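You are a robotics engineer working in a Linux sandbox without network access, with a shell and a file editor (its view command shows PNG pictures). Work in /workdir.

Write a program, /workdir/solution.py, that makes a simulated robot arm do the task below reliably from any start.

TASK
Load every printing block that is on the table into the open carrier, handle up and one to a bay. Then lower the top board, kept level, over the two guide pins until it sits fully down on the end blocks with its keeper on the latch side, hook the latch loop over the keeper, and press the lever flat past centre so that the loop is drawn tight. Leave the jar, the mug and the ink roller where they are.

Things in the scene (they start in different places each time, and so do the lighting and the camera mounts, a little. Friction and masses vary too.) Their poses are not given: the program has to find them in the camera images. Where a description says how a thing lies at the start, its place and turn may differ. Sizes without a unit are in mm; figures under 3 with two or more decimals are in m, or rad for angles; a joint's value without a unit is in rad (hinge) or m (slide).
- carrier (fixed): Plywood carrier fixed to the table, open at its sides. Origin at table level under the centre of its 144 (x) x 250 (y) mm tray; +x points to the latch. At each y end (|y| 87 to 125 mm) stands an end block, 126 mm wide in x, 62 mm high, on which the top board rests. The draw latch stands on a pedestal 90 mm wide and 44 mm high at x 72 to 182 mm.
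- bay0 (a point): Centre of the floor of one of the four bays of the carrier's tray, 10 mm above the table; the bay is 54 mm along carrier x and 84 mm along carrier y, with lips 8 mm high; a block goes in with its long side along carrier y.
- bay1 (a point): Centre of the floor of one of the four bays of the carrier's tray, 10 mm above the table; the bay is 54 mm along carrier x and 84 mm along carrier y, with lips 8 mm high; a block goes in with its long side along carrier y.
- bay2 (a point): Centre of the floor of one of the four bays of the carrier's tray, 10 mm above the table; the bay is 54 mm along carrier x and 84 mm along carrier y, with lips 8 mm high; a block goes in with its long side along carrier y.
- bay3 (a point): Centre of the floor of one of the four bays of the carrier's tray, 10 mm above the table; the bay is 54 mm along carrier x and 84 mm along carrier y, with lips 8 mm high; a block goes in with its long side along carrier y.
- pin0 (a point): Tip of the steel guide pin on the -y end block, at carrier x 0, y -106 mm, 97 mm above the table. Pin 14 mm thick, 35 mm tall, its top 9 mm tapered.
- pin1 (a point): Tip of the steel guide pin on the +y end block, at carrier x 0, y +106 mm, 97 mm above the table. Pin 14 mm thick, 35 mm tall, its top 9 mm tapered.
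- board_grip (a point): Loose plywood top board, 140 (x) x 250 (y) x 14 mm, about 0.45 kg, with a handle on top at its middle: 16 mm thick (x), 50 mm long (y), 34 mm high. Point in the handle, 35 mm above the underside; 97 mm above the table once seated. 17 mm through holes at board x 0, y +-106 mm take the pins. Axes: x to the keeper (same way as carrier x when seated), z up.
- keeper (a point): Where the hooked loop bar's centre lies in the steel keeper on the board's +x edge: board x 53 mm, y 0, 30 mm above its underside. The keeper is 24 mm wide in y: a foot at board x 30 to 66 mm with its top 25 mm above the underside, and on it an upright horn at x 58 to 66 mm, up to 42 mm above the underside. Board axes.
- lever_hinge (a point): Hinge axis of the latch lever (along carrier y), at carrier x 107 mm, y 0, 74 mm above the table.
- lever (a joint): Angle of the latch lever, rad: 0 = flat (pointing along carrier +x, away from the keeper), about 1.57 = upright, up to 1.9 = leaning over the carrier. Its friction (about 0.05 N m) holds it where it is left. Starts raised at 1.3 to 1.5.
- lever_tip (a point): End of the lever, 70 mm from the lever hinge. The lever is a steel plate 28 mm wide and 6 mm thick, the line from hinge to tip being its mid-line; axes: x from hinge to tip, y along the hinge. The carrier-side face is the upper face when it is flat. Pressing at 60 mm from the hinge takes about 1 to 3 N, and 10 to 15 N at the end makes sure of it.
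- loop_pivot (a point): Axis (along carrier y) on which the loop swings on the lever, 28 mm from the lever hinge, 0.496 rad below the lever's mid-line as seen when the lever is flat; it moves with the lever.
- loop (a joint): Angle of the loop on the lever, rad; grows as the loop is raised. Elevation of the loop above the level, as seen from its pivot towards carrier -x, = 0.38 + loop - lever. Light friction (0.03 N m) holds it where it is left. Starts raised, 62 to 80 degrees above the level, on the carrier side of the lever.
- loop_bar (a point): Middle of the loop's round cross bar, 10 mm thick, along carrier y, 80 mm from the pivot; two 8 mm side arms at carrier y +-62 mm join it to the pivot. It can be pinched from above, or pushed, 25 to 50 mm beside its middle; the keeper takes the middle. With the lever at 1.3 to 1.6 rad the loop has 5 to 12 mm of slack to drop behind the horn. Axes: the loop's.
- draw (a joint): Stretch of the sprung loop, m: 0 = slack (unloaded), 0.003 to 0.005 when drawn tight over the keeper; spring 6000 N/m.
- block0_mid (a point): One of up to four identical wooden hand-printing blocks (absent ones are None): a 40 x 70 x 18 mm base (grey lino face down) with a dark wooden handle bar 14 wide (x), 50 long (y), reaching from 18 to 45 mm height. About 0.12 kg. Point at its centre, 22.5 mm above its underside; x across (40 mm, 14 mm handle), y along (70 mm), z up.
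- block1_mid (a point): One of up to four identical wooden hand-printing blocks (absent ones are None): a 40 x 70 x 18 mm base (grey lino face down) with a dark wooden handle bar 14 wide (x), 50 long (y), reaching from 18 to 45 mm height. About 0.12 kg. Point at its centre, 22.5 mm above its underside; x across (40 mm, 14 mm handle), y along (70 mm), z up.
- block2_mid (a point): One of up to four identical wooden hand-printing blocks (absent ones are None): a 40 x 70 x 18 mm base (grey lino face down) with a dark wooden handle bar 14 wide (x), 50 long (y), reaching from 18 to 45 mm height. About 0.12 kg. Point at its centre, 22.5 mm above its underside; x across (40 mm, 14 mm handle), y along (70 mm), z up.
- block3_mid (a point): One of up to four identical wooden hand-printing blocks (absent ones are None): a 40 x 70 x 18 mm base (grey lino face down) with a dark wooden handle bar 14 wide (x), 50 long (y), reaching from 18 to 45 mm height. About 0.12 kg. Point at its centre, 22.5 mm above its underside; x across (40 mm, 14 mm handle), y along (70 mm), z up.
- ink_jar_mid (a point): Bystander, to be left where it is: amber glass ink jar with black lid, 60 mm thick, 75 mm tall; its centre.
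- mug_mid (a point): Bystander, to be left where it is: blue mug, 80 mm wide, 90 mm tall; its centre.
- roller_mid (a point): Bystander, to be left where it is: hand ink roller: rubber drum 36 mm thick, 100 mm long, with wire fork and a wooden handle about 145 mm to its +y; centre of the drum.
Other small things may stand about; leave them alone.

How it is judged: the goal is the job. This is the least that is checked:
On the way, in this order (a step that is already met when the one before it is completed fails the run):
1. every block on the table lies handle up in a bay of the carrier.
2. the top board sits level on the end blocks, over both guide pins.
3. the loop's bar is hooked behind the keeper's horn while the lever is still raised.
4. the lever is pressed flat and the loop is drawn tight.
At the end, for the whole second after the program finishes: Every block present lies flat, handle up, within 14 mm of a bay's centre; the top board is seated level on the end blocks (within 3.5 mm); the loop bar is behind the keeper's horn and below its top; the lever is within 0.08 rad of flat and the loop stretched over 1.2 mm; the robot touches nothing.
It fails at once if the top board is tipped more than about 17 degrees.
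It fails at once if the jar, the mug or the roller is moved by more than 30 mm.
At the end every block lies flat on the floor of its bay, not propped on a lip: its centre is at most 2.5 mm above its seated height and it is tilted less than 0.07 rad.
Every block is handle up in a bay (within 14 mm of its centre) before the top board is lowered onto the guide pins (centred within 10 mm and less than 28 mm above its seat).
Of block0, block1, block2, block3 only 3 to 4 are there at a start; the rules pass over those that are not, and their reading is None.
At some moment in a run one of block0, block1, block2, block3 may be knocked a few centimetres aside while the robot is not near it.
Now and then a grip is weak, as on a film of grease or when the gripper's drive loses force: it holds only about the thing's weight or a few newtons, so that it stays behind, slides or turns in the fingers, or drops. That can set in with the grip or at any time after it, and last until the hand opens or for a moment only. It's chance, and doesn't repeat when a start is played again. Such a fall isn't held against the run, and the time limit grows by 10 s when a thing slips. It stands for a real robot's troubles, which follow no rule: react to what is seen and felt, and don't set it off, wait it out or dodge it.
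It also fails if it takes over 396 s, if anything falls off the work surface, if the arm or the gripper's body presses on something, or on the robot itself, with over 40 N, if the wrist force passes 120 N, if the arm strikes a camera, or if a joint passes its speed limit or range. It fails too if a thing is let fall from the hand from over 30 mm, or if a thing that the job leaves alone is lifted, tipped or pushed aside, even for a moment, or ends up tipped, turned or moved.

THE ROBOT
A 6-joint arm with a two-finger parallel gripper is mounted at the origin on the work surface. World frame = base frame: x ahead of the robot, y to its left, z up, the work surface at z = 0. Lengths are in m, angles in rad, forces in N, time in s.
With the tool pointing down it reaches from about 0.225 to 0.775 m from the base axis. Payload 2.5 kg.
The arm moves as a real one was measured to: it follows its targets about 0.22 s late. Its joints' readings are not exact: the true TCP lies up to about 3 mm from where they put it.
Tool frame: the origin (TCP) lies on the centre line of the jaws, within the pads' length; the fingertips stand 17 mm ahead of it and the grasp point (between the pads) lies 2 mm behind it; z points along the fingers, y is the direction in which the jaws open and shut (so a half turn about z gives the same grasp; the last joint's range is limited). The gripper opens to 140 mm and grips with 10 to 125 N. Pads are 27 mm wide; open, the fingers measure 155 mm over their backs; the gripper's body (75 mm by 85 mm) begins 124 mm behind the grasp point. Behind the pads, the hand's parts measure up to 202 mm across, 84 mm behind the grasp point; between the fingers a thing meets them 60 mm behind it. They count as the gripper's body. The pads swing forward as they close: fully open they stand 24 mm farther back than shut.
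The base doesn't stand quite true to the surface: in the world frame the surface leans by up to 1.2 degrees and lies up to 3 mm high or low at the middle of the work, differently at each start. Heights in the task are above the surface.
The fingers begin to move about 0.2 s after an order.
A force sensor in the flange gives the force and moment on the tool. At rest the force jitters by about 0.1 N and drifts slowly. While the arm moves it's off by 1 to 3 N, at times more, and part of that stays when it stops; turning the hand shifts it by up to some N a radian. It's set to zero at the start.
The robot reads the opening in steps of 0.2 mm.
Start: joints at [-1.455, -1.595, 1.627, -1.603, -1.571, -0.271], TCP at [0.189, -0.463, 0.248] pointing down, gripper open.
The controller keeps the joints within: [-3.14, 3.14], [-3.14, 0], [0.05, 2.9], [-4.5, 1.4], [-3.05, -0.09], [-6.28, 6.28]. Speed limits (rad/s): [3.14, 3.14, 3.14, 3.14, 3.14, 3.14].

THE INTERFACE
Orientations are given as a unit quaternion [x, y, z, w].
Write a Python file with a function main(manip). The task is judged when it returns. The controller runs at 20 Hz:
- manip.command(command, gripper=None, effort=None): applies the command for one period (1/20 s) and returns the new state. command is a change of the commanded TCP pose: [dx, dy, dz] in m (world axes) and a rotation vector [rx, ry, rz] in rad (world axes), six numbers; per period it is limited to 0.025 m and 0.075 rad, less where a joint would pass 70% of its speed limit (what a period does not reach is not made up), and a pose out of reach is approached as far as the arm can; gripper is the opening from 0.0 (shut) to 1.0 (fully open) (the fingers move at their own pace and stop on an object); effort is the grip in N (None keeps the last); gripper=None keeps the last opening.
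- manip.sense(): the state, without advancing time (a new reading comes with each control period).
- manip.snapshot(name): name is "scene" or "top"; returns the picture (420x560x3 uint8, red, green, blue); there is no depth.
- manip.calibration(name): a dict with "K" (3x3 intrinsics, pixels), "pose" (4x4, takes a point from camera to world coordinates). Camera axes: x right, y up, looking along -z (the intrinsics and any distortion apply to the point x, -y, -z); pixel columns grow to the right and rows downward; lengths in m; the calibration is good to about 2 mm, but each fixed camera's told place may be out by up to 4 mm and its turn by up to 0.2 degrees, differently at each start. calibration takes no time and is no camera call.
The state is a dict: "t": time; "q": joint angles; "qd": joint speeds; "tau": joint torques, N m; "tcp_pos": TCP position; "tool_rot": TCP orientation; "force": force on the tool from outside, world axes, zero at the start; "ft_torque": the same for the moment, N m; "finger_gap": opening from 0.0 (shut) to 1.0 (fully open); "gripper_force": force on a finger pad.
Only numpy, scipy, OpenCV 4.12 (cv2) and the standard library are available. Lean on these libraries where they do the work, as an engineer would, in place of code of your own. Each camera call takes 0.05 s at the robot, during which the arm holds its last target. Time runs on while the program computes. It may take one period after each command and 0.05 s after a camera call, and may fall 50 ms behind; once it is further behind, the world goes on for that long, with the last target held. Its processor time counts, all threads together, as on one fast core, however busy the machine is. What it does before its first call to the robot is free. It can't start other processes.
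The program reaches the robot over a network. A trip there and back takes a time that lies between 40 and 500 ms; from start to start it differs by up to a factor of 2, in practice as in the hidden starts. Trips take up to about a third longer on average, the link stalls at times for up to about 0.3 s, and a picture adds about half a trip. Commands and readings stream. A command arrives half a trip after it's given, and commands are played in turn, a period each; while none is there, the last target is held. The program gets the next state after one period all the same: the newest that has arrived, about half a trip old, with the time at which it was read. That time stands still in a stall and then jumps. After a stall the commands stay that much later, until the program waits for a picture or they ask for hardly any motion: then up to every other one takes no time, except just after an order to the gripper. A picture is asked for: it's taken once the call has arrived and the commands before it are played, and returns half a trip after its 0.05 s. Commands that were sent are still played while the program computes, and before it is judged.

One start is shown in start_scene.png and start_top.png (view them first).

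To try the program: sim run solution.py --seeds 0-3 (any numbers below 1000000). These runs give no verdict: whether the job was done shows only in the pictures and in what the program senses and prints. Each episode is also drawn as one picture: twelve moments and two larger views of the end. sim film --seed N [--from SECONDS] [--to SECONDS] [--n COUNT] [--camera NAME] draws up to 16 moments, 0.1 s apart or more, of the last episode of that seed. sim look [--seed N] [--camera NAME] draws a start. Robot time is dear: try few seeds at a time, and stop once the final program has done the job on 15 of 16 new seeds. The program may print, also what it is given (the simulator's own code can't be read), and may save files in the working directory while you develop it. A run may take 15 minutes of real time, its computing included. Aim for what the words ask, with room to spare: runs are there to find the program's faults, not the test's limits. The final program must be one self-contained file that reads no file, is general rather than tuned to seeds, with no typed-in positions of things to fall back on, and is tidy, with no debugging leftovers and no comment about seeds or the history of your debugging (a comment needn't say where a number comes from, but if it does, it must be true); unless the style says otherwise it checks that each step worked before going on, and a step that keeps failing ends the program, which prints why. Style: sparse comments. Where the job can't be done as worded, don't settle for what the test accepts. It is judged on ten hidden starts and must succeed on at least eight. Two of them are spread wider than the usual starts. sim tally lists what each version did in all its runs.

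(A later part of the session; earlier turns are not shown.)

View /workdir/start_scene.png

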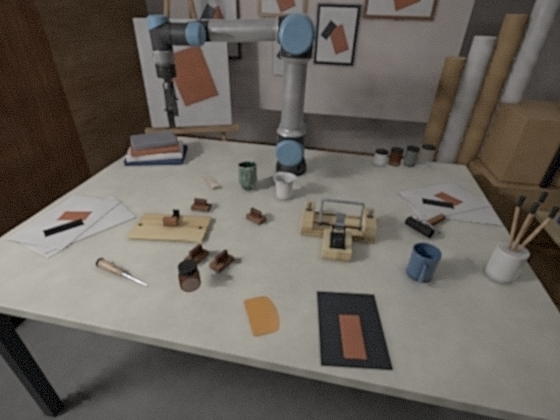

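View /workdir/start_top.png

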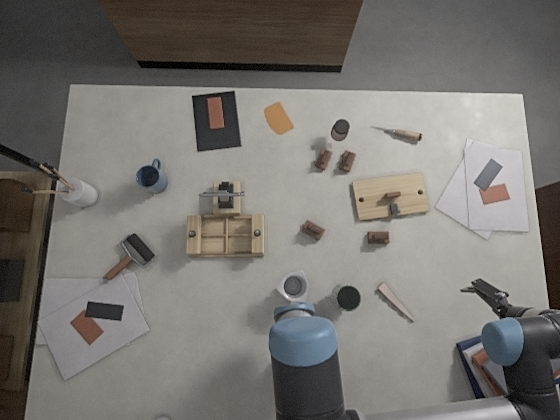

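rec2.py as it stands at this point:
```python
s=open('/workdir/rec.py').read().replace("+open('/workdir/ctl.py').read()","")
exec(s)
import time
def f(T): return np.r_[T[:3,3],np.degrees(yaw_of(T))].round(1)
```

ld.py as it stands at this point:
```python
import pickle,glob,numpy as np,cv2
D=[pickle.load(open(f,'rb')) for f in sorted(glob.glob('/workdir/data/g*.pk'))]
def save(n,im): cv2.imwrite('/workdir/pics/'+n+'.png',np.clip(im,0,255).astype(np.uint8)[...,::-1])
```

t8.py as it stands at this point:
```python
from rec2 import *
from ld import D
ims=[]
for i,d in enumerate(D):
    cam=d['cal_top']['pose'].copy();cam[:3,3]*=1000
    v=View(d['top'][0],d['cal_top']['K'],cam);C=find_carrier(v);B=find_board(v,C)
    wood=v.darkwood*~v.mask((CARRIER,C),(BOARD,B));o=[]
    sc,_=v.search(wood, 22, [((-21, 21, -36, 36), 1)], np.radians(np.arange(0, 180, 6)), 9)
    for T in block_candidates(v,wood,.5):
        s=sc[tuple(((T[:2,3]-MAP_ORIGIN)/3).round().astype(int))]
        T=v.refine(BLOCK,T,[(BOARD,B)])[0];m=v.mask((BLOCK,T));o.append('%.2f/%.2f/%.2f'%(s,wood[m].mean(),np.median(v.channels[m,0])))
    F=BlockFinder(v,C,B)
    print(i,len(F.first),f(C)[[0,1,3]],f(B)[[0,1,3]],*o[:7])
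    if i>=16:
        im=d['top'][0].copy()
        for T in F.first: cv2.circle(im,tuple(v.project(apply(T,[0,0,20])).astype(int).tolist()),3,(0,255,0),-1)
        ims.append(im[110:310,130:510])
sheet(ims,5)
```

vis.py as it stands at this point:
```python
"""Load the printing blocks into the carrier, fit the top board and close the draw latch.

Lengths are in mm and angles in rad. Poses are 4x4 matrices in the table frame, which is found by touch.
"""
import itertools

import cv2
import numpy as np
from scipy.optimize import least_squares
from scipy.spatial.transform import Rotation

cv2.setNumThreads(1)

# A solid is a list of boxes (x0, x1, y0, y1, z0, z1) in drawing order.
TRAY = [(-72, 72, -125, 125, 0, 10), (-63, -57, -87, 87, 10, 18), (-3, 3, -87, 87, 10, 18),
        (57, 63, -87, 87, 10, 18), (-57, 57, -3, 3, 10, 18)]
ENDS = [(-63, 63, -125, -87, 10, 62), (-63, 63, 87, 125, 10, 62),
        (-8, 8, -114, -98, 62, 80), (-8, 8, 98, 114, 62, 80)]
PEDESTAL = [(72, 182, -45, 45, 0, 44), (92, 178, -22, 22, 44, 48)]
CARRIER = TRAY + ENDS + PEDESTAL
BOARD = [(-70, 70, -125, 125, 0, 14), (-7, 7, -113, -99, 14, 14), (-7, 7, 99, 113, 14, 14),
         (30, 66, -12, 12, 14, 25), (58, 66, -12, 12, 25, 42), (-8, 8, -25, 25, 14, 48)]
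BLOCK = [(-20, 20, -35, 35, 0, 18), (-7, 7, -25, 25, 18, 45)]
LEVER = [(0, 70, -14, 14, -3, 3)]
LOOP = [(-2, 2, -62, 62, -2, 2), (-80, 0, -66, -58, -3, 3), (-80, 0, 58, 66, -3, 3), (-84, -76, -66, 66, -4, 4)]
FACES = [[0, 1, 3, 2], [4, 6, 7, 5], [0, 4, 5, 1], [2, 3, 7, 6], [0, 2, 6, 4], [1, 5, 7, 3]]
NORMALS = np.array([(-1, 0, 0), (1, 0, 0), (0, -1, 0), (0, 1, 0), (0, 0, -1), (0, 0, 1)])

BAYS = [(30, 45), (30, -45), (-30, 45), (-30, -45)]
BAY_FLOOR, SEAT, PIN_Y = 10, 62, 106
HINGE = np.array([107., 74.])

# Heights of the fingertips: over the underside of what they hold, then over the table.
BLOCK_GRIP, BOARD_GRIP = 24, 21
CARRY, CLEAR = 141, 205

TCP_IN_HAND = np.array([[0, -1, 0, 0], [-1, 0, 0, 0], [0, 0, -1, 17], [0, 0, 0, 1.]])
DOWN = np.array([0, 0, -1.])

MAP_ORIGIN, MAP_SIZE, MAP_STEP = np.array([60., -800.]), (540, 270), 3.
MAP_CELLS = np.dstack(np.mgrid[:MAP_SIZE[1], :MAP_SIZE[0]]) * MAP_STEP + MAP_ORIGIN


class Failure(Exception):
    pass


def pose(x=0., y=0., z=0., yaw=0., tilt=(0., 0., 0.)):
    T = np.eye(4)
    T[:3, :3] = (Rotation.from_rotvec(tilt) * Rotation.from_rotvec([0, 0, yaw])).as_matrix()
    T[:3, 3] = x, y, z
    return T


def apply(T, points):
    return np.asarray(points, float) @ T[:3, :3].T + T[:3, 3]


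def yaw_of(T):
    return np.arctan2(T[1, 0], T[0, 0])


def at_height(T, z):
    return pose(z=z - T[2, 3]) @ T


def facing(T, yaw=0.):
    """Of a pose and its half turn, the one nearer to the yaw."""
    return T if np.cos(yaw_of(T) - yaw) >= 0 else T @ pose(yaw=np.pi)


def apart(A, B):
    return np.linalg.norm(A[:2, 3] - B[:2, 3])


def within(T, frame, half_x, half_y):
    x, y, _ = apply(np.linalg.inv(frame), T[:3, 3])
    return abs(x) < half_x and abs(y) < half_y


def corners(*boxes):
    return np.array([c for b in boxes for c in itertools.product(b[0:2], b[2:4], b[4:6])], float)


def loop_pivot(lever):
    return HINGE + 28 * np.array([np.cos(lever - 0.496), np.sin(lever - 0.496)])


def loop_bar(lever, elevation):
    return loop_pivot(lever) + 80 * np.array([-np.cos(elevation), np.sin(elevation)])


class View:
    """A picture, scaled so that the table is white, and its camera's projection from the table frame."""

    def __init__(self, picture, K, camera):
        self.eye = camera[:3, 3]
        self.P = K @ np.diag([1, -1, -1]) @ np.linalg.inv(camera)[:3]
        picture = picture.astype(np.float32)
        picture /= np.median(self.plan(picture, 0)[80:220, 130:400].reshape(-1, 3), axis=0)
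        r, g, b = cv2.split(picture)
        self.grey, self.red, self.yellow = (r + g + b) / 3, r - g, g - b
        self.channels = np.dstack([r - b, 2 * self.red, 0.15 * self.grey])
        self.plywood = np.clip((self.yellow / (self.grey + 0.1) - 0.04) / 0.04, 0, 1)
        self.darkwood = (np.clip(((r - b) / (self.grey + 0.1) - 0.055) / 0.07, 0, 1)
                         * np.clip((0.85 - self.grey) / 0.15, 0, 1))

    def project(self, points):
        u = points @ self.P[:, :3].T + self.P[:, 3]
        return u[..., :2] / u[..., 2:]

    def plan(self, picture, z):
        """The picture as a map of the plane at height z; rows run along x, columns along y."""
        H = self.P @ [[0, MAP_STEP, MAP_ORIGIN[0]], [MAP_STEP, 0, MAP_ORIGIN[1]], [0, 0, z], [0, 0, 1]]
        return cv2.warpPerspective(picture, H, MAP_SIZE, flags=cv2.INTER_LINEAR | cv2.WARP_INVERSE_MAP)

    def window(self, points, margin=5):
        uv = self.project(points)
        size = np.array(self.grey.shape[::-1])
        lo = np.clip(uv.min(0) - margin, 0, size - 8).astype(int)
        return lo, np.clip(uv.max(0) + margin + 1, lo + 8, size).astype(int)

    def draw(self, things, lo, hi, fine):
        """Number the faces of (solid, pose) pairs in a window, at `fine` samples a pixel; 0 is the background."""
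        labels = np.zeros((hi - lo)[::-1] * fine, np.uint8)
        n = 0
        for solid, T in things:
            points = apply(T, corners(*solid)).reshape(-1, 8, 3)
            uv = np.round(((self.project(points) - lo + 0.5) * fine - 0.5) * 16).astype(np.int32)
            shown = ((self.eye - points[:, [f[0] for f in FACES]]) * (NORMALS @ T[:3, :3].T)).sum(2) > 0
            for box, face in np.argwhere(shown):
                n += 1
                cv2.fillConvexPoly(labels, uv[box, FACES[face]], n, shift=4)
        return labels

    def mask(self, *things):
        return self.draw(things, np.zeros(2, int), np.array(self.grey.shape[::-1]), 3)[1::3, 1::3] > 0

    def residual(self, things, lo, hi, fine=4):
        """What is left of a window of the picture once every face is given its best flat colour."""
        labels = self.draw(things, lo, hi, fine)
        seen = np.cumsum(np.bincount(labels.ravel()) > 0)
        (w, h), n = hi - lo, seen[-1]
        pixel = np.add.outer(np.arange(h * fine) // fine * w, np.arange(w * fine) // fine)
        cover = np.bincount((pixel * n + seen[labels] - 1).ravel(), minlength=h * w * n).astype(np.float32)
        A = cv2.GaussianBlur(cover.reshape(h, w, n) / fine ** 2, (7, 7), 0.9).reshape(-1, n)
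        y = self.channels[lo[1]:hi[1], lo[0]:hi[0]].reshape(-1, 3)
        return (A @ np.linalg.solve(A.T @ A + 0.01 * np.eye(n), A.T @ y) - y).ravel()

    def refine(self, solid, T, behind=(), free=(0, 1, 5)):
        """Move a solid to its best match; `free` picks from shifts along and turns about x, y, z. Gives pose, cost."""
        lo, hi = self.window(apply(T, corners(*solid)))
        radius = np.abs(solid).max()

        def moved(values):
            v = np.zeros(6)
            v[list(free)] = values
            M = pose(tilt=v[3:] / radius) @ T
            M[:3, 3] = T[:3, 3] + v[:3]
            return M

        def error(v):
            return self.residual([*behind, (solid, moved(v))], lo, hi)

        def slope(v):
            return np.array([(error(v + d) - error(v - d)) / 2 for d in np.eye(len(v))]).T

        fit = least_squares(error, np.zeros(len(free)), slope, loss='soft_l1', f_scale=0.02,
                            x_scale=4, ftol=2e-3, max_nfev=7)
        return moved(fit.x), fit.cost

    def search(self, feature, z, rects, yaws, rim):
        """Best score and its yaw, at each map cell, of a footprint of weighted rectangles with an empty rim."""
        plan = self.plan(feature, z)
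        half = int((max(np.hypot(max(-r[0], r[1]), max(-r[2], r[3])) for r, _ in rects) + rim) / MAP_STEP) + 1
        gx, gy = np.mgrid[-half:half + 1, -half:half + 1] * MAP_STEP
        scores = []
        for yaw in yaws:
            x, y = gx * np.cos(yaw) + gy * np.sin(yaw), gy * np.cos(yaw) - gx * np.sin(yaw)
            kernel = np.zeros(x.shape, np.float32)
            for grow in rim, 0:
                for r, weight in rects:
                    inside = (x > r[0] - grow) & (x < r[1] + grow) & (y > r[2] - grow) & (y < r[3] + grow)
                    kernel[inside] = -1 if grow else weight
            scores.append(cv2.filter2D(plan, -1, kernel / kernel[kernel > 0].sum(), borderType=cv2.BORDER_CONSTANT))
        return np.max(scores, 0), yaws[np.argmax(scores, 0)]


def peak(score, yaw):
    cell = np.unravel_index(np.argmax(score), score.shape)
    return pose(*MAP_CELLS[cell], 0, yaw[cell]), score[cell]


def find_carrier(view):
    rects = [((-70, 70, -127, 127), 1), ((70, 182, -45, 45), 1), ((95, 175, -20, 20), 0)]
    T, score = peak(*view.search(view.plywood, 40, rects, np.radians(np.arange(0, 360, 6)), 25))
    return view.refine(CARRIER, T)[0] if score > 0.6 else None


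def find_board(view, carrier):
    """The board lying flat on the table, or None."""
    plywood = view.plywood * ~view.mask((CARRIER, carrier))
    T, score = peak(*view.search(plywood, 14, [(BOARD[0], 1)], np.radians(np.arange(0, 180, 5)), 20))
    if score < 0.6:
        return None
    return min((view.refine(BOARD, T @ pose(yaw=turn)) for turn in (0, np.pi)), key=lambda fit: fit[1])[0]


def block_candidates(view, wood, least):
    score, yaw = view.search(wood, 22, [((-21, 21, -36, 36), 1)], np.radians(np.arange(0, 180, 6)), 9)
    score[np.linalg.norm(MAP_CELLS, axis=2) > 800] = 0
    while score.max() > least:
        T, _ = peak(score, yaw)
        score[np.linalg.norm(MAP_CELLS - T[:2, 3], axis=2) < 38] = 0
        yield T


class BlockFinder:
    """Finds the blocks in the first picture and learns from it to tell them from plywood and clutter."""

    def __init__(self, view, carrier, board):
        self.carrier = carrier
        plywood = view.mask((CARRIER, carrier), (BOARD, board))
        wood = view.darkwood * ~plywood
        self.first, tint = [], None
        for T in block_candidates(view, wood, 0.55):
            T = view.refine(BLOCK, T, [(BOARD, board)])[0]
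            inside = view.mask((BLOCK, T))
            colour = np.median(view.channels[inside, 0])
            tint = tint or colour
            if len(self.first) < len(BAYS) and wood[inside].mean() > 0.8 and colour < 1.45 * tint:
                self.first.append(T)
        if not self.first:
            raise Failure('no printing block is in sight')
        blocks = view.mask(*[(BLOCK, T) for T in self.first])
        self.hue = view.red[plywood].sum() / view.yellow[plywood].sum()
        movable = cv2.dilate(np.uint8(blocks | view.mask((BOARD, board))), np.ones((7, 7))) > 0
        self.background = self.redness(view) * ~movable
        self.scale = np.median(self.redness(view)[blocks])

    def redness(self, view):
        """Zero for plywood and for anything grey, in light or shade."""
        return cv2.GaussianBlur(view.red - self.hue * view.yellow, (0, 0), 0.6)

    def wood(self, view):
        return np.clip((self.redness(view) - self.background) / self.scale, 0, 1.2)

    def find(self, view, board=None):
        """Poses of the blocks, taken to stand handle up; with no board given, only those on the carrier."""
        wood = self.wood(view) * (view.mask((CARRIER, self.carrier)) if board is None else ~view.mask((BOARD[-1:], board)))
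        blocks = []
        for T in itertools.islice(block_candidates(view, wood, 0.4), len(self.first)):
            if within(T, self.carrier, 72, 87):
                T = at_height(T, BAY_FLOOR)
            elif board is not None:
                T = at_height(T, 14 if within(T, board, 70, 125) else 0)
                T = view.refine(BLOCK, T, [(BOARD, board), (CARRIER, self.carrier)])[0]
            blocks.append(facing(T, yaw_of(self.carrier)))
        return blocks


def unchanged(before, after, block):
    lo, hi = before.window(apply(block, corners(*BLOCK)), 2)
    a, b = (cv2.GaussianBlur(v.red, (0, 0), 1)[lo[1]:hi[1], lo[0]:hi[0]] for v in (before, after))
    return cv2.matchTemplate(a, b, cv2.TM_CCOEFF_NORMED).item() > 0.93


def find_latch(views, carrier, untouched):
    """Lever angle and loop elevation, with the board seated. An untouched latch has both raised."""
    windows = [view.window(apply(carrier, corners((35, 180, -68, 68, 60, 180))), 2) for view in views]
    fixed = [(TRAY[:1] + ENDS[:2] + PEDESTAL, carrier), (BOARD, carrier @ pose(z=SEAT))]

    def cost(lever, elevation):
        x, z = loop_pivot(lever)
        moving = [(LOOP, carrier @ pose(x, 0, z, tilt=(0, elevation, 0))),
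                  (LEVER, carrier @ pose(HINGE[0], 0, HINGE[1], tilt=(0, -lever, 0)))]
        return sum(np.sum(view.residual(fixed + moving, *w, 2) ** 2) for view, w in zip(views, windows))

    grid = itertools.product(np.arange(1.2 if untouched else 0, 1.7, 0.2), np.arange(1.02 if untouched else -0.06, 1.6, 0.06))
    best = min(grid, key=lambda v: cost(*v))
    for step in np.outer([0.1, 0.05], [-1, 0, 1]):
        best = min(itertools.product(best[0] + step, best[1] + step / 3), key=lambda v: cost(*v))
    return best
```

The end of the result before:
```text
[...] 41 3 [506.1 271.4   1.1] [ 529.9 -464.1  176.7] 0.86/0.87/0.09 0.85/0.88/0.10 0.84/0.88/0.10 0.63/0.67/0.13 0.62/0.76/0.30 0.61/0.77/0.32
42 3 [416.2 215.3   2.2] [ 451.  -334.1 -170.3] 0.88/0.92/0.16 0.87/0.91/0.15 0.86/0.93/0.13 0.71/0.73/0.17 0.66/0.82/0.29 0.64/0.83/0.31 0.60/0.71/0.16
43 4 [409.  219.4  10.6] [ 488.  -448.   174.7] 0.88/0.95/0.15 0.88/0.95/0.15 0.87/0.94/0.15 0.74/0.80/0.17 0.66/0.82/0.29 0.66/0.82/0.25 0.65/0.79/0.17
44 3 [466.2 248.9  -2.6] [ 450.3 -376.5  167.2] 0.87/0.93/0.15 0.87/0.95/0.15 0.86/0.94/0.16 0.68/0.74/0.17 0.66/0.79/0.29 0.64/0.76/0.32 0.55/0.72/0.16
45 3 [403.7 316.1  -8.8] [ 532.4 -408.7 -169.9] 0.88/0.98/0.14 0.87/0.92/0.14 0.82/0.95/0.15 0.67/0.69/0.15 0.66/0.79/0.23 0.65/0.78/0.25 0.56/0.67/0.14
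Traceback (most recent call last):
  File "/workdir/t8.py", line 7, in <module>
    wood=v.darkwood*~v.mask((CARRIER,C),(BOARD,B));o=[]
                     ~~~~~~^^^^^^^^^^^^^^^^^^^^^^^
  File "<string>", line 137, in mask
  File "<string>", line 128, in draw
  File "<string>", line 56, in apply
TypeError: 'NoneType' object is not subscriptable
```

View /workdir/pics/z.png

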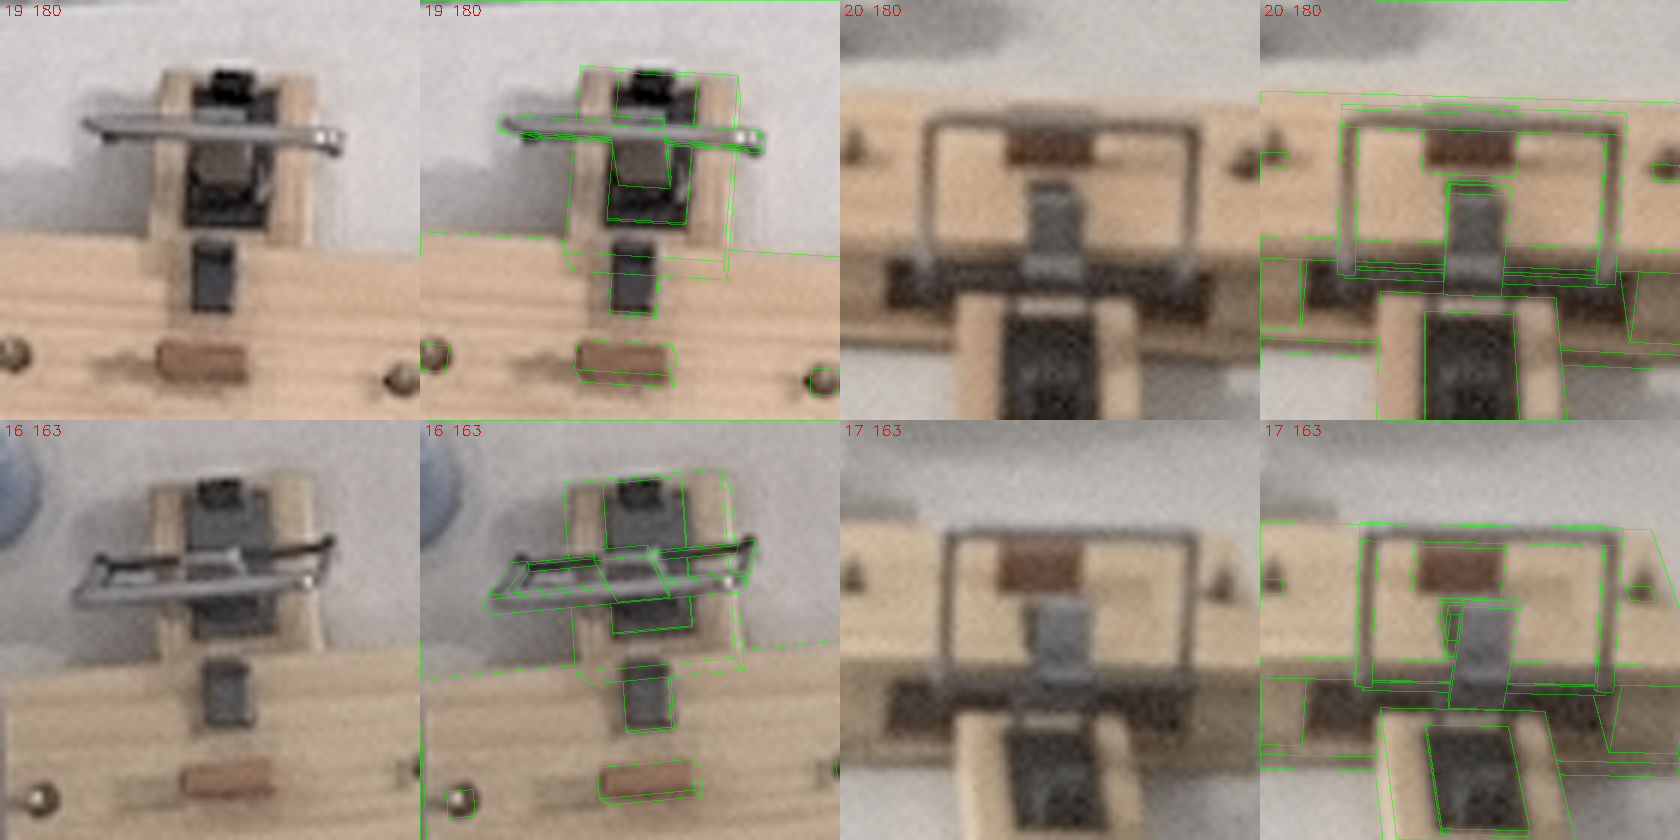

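```bash
cd /workdir; cat > t9.py <<'E'
from rec2 import *
from ld import D
rows=[]
for i in (16,29,36,39,43,46):
    d=D[i];cam=d['cal_top']['pose'].copy();cam[:3,3]*=1000
    v=View(d['top'][0],d['cal_top']['K'],cam)
    r=np.hstack([d['top'][0][110:290,170:490],np.dstack([v.darkwood*255]*3)[110:290,170:490],np.dstack([v.plywood*255]*3)[110:290,170:490],d['scene'][0][150:330,90:410]])
    rows.append(cv2.resize(r.astype(np.float32),None,fx=1.5,fy=1.5,interpolation=cv2.INTER_CUBIC))
save('z',np.vstack(rows))
E
python3 t9.py
```

View /workdir/pics/z.png

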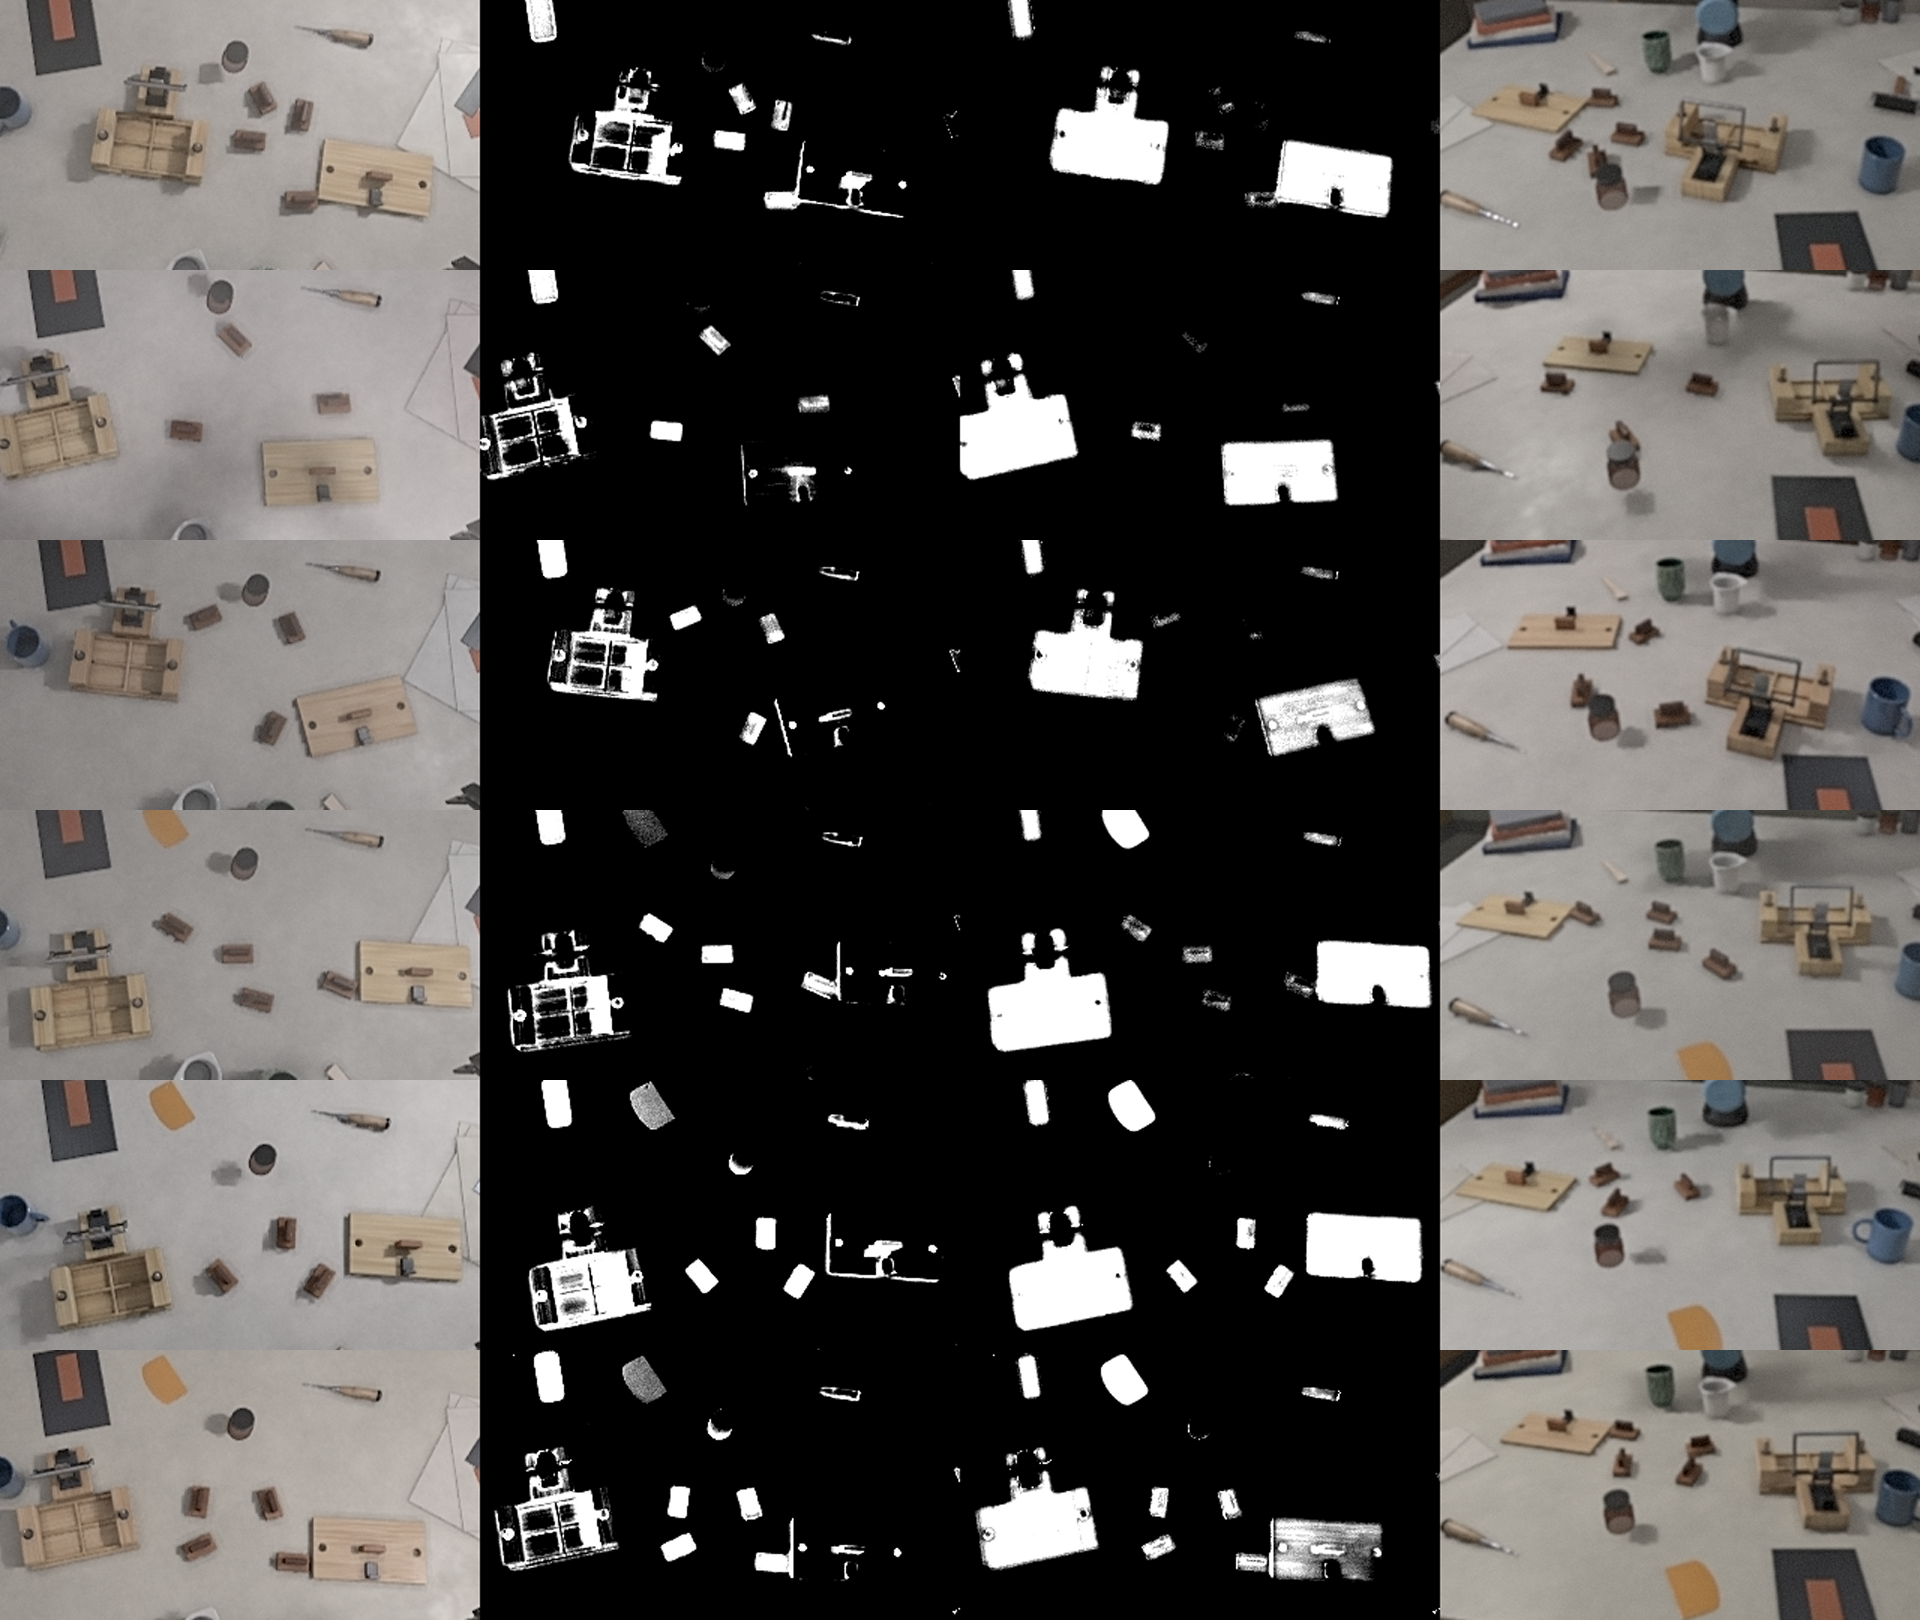

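```bash
cd /workdir; python3 - <<'E'
s=open('vis.py').read()
a=s.index("        self.plywood = ");b=s.index("    def project")
s=s[:a]+'''        warmth = (r - b) / (self.grey + 0.1)
        self.plywood = np.clip((warmth - 0.06) / 0.04, 0, 1)
        self.darkwood = np.clip((warmth - 0.03) / 0.05, 0, 1) * np.clip((0.95 - self.grey) / 0.15, 0, 1)

'''+s[b:]
open('vis.py','w').write(s)
E
cat > t8.py <<'E'
from rec2 import *
from ld import D
def ncc(v,T,hide):
    lo,hi=v.window(apply(T,corners(*BLOCK)),9);sl=np.s_[lo[1]:hi[1],lo[0]:hi[0]]
    sh=cv2.resize(np.float32(v.draw([(BLOCK,T)],lo,hi,4)>0),tuple(hi-lo),interpolation=cv2.INTER_AREA)
    near=(cv2.dilate(sh,cv2.getStructuringElement(2,(11,11)))>.5)&~hide[sl]
    sh=cv2.GaussianBlur(sh,(0,0),1.2)
    if near.sum()<50: return 0,0
    return [np.corrcoef(sh[near],cv2.GaussianBlur(c[sl],(0,0),.7)[near])[0,1] for c in (v.red,-v.grey)]
for i,d in enumerate(D):
    V=[]
    for c in('top','scene'):
        cam=d['cal_'+c]['pose'].copy();cam[:3,3]*=1000;V.append(View(d[c][0],d['cal_'+c]['K'],cam))
    v=V[0]
    T,sc=peak(*v.search(v.plywood, 40, [((-70, 70, -127, 127), 1), ((70, 182, -45, 45), 1), ((95, 175, -20, 20), 0)], np.radians(np.arange(0, 360, 6)), 25))
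    C=v.refine(CARRIER,T)[0];B=find_board(v,C)
    sb=v.search(v.plywood*~v.mask((CARRIER,C)), 14, [(BOARD[0], 1)], np.radians(np.arange(0, 180, 5)), 20)[0].max()
    ply=v.mask((CARRIER,C),(BOARD,B));wood=v.darkwood*~ply
    cand=[v.refine(BLOCK,T,[(BOARD,B),(CARRIER,C)])[0] for T in itertools.islice(block_candidates(v,wood,.35),12)]
    o=[]
    for T in cand:
        hide=cv2.dilate(np.uint8(ply|v.mask(*[(BLOCK,U) for U in cand if apart(U,T)>42])),np.ones((3,3)))>0
        o.append((*ncc(v,T,hide),T))
    o.sort(key=lambda q:-q[0])
    mc=v.mask((CARRIER,C));mb=v.mask((BOARD,B));hue=v.red[mc].sum()/v.yellow[mc].sum()
    wm=lambda m:np.median((v.channels[...,0]/(v.grey+.1))[m])
    print(i,'C%.2f %.0f %.2f B%.2f %.0f %.2f hue %.2f red %.3f |'%(sc,f(C)[3],wm(mc),sb,f(B)[3],wm(mb),hue,min(np.median((v.red-hue*v.yellow)[v.mask((BLOCK,q[2]))]) for q in o[:3])),*['%.2f/%.2f'%q[:2] for q in o[:6]])
E
OMP_NUM_THREADS=1 OPENBLAS_NUM_THREADS=1 python3 t8.py
```

```text
0 C0.86 -7 0.23 B0.89 -172 0.21 hue 0.83 red 0.060 | 0.99/0.90 0.99/0.92 0.98/0.80 0.98/0.87 0.70/0.55 0.70/0.62
1 C0.90 11 0.20 B0.91 168 0.20 hue 0.46 red 0.069 | 0.98/0.90 0.97/0.92 0.97/0.83 0.81/0.42 0.71/0.53 0.69/0.63
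2 C0.88 -10 0.26 B0.90 -176 0.22 hue 0.67 red 0.053 | 0.99/0.97 0.99/0.90 0.99/0.89 0.99/0.90 0.84/0.37 0.81/0.32
3 C0.89 1 0.25 B0.91 170 0.21 hue 0.88 red 0.048 | 0.99/0.96 0.98/0.88 0.98/0.94 0.81/0.40 0.69/0.48 0.67/0.59
4 C0.88 -6 0.24 B0.92 -167 0.21 hue 0.94 red 0.047 | 0.98/0.90 0.98/0.93 0.98/0.94 0.81/0.43 0.68/0.61 0.62/0.50
5 C0.88 -11 0.24 B0.90 -179 0.22 hue 0.48 red 0.065 | 0.99/0.92 0.99/0.92 0.99/0.94 0.99/0.95 0.79/0.42 0.70/0.64
6 C0.89 2 0.25 B0.91 177 0.20 hue 1.03 red 0.038 | 0.98/0.93 0.98/0.93 0.98/0.88 0.98/0.88 0.79/0.48 0.70/0.52
7 C0.87 -3 0.23 B0.88 171 0.20 hue 0.92 red 0.027 | 0.97/0.84 0.97/0.76 0.97/0.77 0.94/0.76 0.85/0.33 0.84/0.37
8 C0.89 7 0.24 B0.89 180 0.18 hue 0.90 red 0.051 | 0.99/0.92 0.98/0.83 0.98/0.85 0.98/0.89 0.77/0.44 0.68/0.34
9 C0.88 -8 0.18 B0.89 169 0.15 hue 0.63 red 0.066 | 0.99/0.92 0.99/0.87 0.98/0.84 0.98/0.81 0.74/0.34 0.70/0.51
10 C0.89 6 0.19 B0.87 -174 0.18 hue 0.80 red 0.053 | 0.99/0.90 0.99/0.88 0.97/0.85 0.83/0.45 0.78/0.47 0.72/0.46
11 C0.90 -12 0.21 B0.91 -176 0.17 hue 0.76 red 0.052 | 0.99/0.93 0.99/0.87 0.99/0.89 0.98/0.89 0.83/0.54 0.79/0.38
12 C0.88 -8 0.22 B0.90 -171 0.21 hue 0.76 red 0.074 | 0.99/0.89 0.98/0.94 0.97/0.78 0.97/0.90 0.80/0.41 0.71/0.43
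13 C0.91 -6 0.22 B0.91 -167 0.20 hue 0.99 red 0.041 | 0.99/0.95 0.99/0.95 0.98/0.87 0.84/0.51 0.71/0.59 0.66/0.71
14 C0.91 -11 0.22 B0.89 -168 0.20 hue 0.72 red 0.050 | 0.99/0.94 0.98/0.79 0.98/0.87 0.97/0.93 0.82/0.49 0.69/0.63
15 C0.90 -12 0.21 B0.93 -167 0.21 hue 0.75 red 0.039 | 0.99/0.97 0.99/0.96 0.98/0.95 0.70/0.64 0.69/0.54 0.55/0.21
16 C0.89 -9 0.20 B0.87 169 0.17 hue 0.81 red 0.037 | 0.97/0.84 0.97/0.80 0.97/0.67 0.97/0.84 0.75/0.54 0.70/0.60
17 C0.89 -5 0.23 B0.92 174 0.19 hue 0.84 red 0.037 | 0.99/0.88 0.98/0.93 0.98/0.79 0.70/0.51 0.69/0.64 0.57/0.21
18 C0.91 0 0.25 B0.92 175 0.20 hue 0.65 red 0.059 | 0.98/0.87 0.98/0.90 0.98/0.92 0.98/0.81 0.70/0.55 0.69/0.64
19 C0.87 -10 0.25 B0.92 -171 0.21 hue 0.65 red 0.063 | 0.99/0.88 0.99/0.96 0.98/0.80 0.98/0.87 0.84/0.46 0.70/0.51
20 C0.88 -3 0.24 B0.86 -178 0.22 hue 0.65 red 0.066 | 0.98/0.84 0.98/0.76 0.97/0.83 0.97/0.86 0.70/0.67 0.69/0.56
21 C0.88 -1 0.19 B0.90 168 0.16 hue 1.08 red 0.042 | 0.99/0.96 0.99/0.95 0.99/0.95 0.98/0.86 0.74/0.51 0.68/0.74
22 C0.88 -2 0.23 B0.91 177 0.20 hue 0.87 red 0.040 | 0.99/0.94 0.99/0.82 0.98/0.96 0.98/0.88 0.82/0.47 0.71/0.58
23 C0.88 -5 0.24 B0.87 -167 0.20 hue 0.70 red 0.055 | 0.99/0.93 0.98/0.92 0.98/0.90 0.98/0.89 0.80/0.72 0.78/0.39
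24 C0.91 0 0.24 B0.93 179 0.18 hue 0.87 red 0.050 | 0.99/0.91 0.99/0.94 0.99/0.94 0.82/0.52 0.69/0.55 0.68/0.64
25 C0.87 -4 0.25 B0.88 -173 0.21 hue 0.81 red 0.054 | 0.99/0.91 0.99/0.90 0.99/0.94 0.98/0.83 0.78/0.52 0.68/0.34
26 C0.89 -12 0.23 B0.90 -174 0.19 hue 0.62 red 0.058 | 0.99/0.94 0.99/0.89 0.99/0.83 0.99/0.84 0.78/0.44 0.69/0.44
27 C0.89 2 0.21 B0.92 -175 0.19 hue 0.63 red 0.052 | 0.99/0.96 0.99/0.97 0.99/0.95 0.85/0.50 0.71/0.62 0.71/0.75
28 C0.90 -4 0.22 B0.88 -173 0.22 hue 0.79 red 0.050 | 0.99/0.88 0.98/0.83 0.98/0.87 0.97/0.82 0.79/0.46 0.69/0.58
29 C0.90 11 0.18 B0.92 -179 0.14 hue 0.55 red 0.046 | 0.99/0.97 0.98/0.94 0.97/0.90 0.69/0.65 0.69/0.59 0.57/0.26
30 C0.90 8 0.21 B0.91 179 0.17 hue 0.82 red 0.057 | 0.99/0.89 0.98/0.84 0.98/0.92 0.84/0.40 0.70/0.48 0.69/0.61
31 C0.87 -4 0.28 B0.90 -179 0.25 hue 0.79 red 0.048 | 0.99/0.89 0.99/0.93 0.98/0.91 0.84/0.45 0.68/0.63 0.68/0.53
32 C0.87 -7 0.23 B0.89 -170 0.18 hue 0.72 red 0.064 | 0.99/0.92 0.99/0.87 0.99/0.87 0.75/0.34 0.71/0.67 0.71/0.54
33 C0.88 -9 0.24 B0.90 -167 0.20 hue 1.00 red 0.044 | 0.99/0.91 0.98/0.87 0.98/0.91 0.84/0.45 0.80/0.51 0.68/0.57
34 C0.90 4 0.22 B0.91 -176 0.17 hue 0.67 red 0.059 | 0.98/0.87 0.98/0.82 0.98/0.94 0.97/0.86 0.81/0.50 0.70/0.55
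35 C0.89 2 0.22 B0.90 168 0.19 hue 0.87 red 0.039 | 0.99/0.90 0.97/0.85 0.94/0.70 0.69/0.63 0.68/0.54 0.68/0.62
36 C0.89 -7 0.19 B0.92 -169 0.15 hue 1.10 red 0.028 | 0.98/0.91 0.96/0.83 0.95/0.89 0.72/0.53 0.71/0.62 0.52/0.13
37 C0.89 -8 0.20 B0.93 -170 0.17 hue 1.01 red 0.056 | 0.99/0.98 0.99/0.97 0.98/0.87 0.79/0.41 0.70/0.64 0.70/0.55
38 C0.89 7 0.23 B0.91 -178 0.19 hue 0.55 red 0.072 | 0.99/0.93 0.98/0.92 0.98/0.94 0.98/0.88 0.85/0.48 0.83/0.50
39 C0.88 6 0.23 B0.90 175 0.18 hue 0.70 red 0.042 | 0.99/0.91 0.99/0.90 0.98/0.83 0.97/0.91 0.81/0.39 0.69/0.49
40 C0.89 6 0.24 B0.86 172 0.21 hue 0.60 red 0.069 | 0.99/0.88 0.99/0.89 0.99/0.88 0.98/0.86 0.85/0.22 0.75/0.52
41 C0.88 1 0.27 B0.89 177 0.25 hue 0.77 red 0.044 | 0.99/0.97 0.99/0.97 0.98/0.96 0.77/0.41 0.70/0.64 0.69/0.51
42 C0.89 2 0.21 B0.91 -170 0.18 hue 0.67 red 0.061 | 0.99/0.84 0.98/0.81 0.98/0.88 0.81/0.45 0.70/0.67 0.70/0.48
43 C0.87 11 0.25 B0.89 175 0.20 hue 0.72 red 0.063 | 0.99/0.84 0.98/0.79 0.98/0.78 0.84/0.45 0.80/0.43 0.74/0.23
44 C0.86 -2 0.20 B0.90 167 0.17 hue 0.85 red 0.060 | 0.99/0.92 0.99/0.91 0.98/0.84 0.79/0.34 0.70/0.64 0.70/0.51
45 C0.85 -9 0.25 B0.88 -170 0.24 hue 0.81 red 0.058 | 0.99/0.97 0.98/0.97 0.98/0.96 0.80/0.42 0.69/0.64 0.68/0.53
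46 C0.86 10 0.20 B0.88 175 0.14 hue 1.10 red 0.058 | 0.99/0.85 0.99/0.89 0.99/0.84 0.98/0.85 0.81/0.45 0.70/0.43
47 C0.88 2 0.21 B0.86 -177 0.20 hue 0.94 red 0.049 | 0.98/0.81 0.98/0.84 0.93/0.77 0.71/0.53 0.69/0.59 0.57/0.25
```

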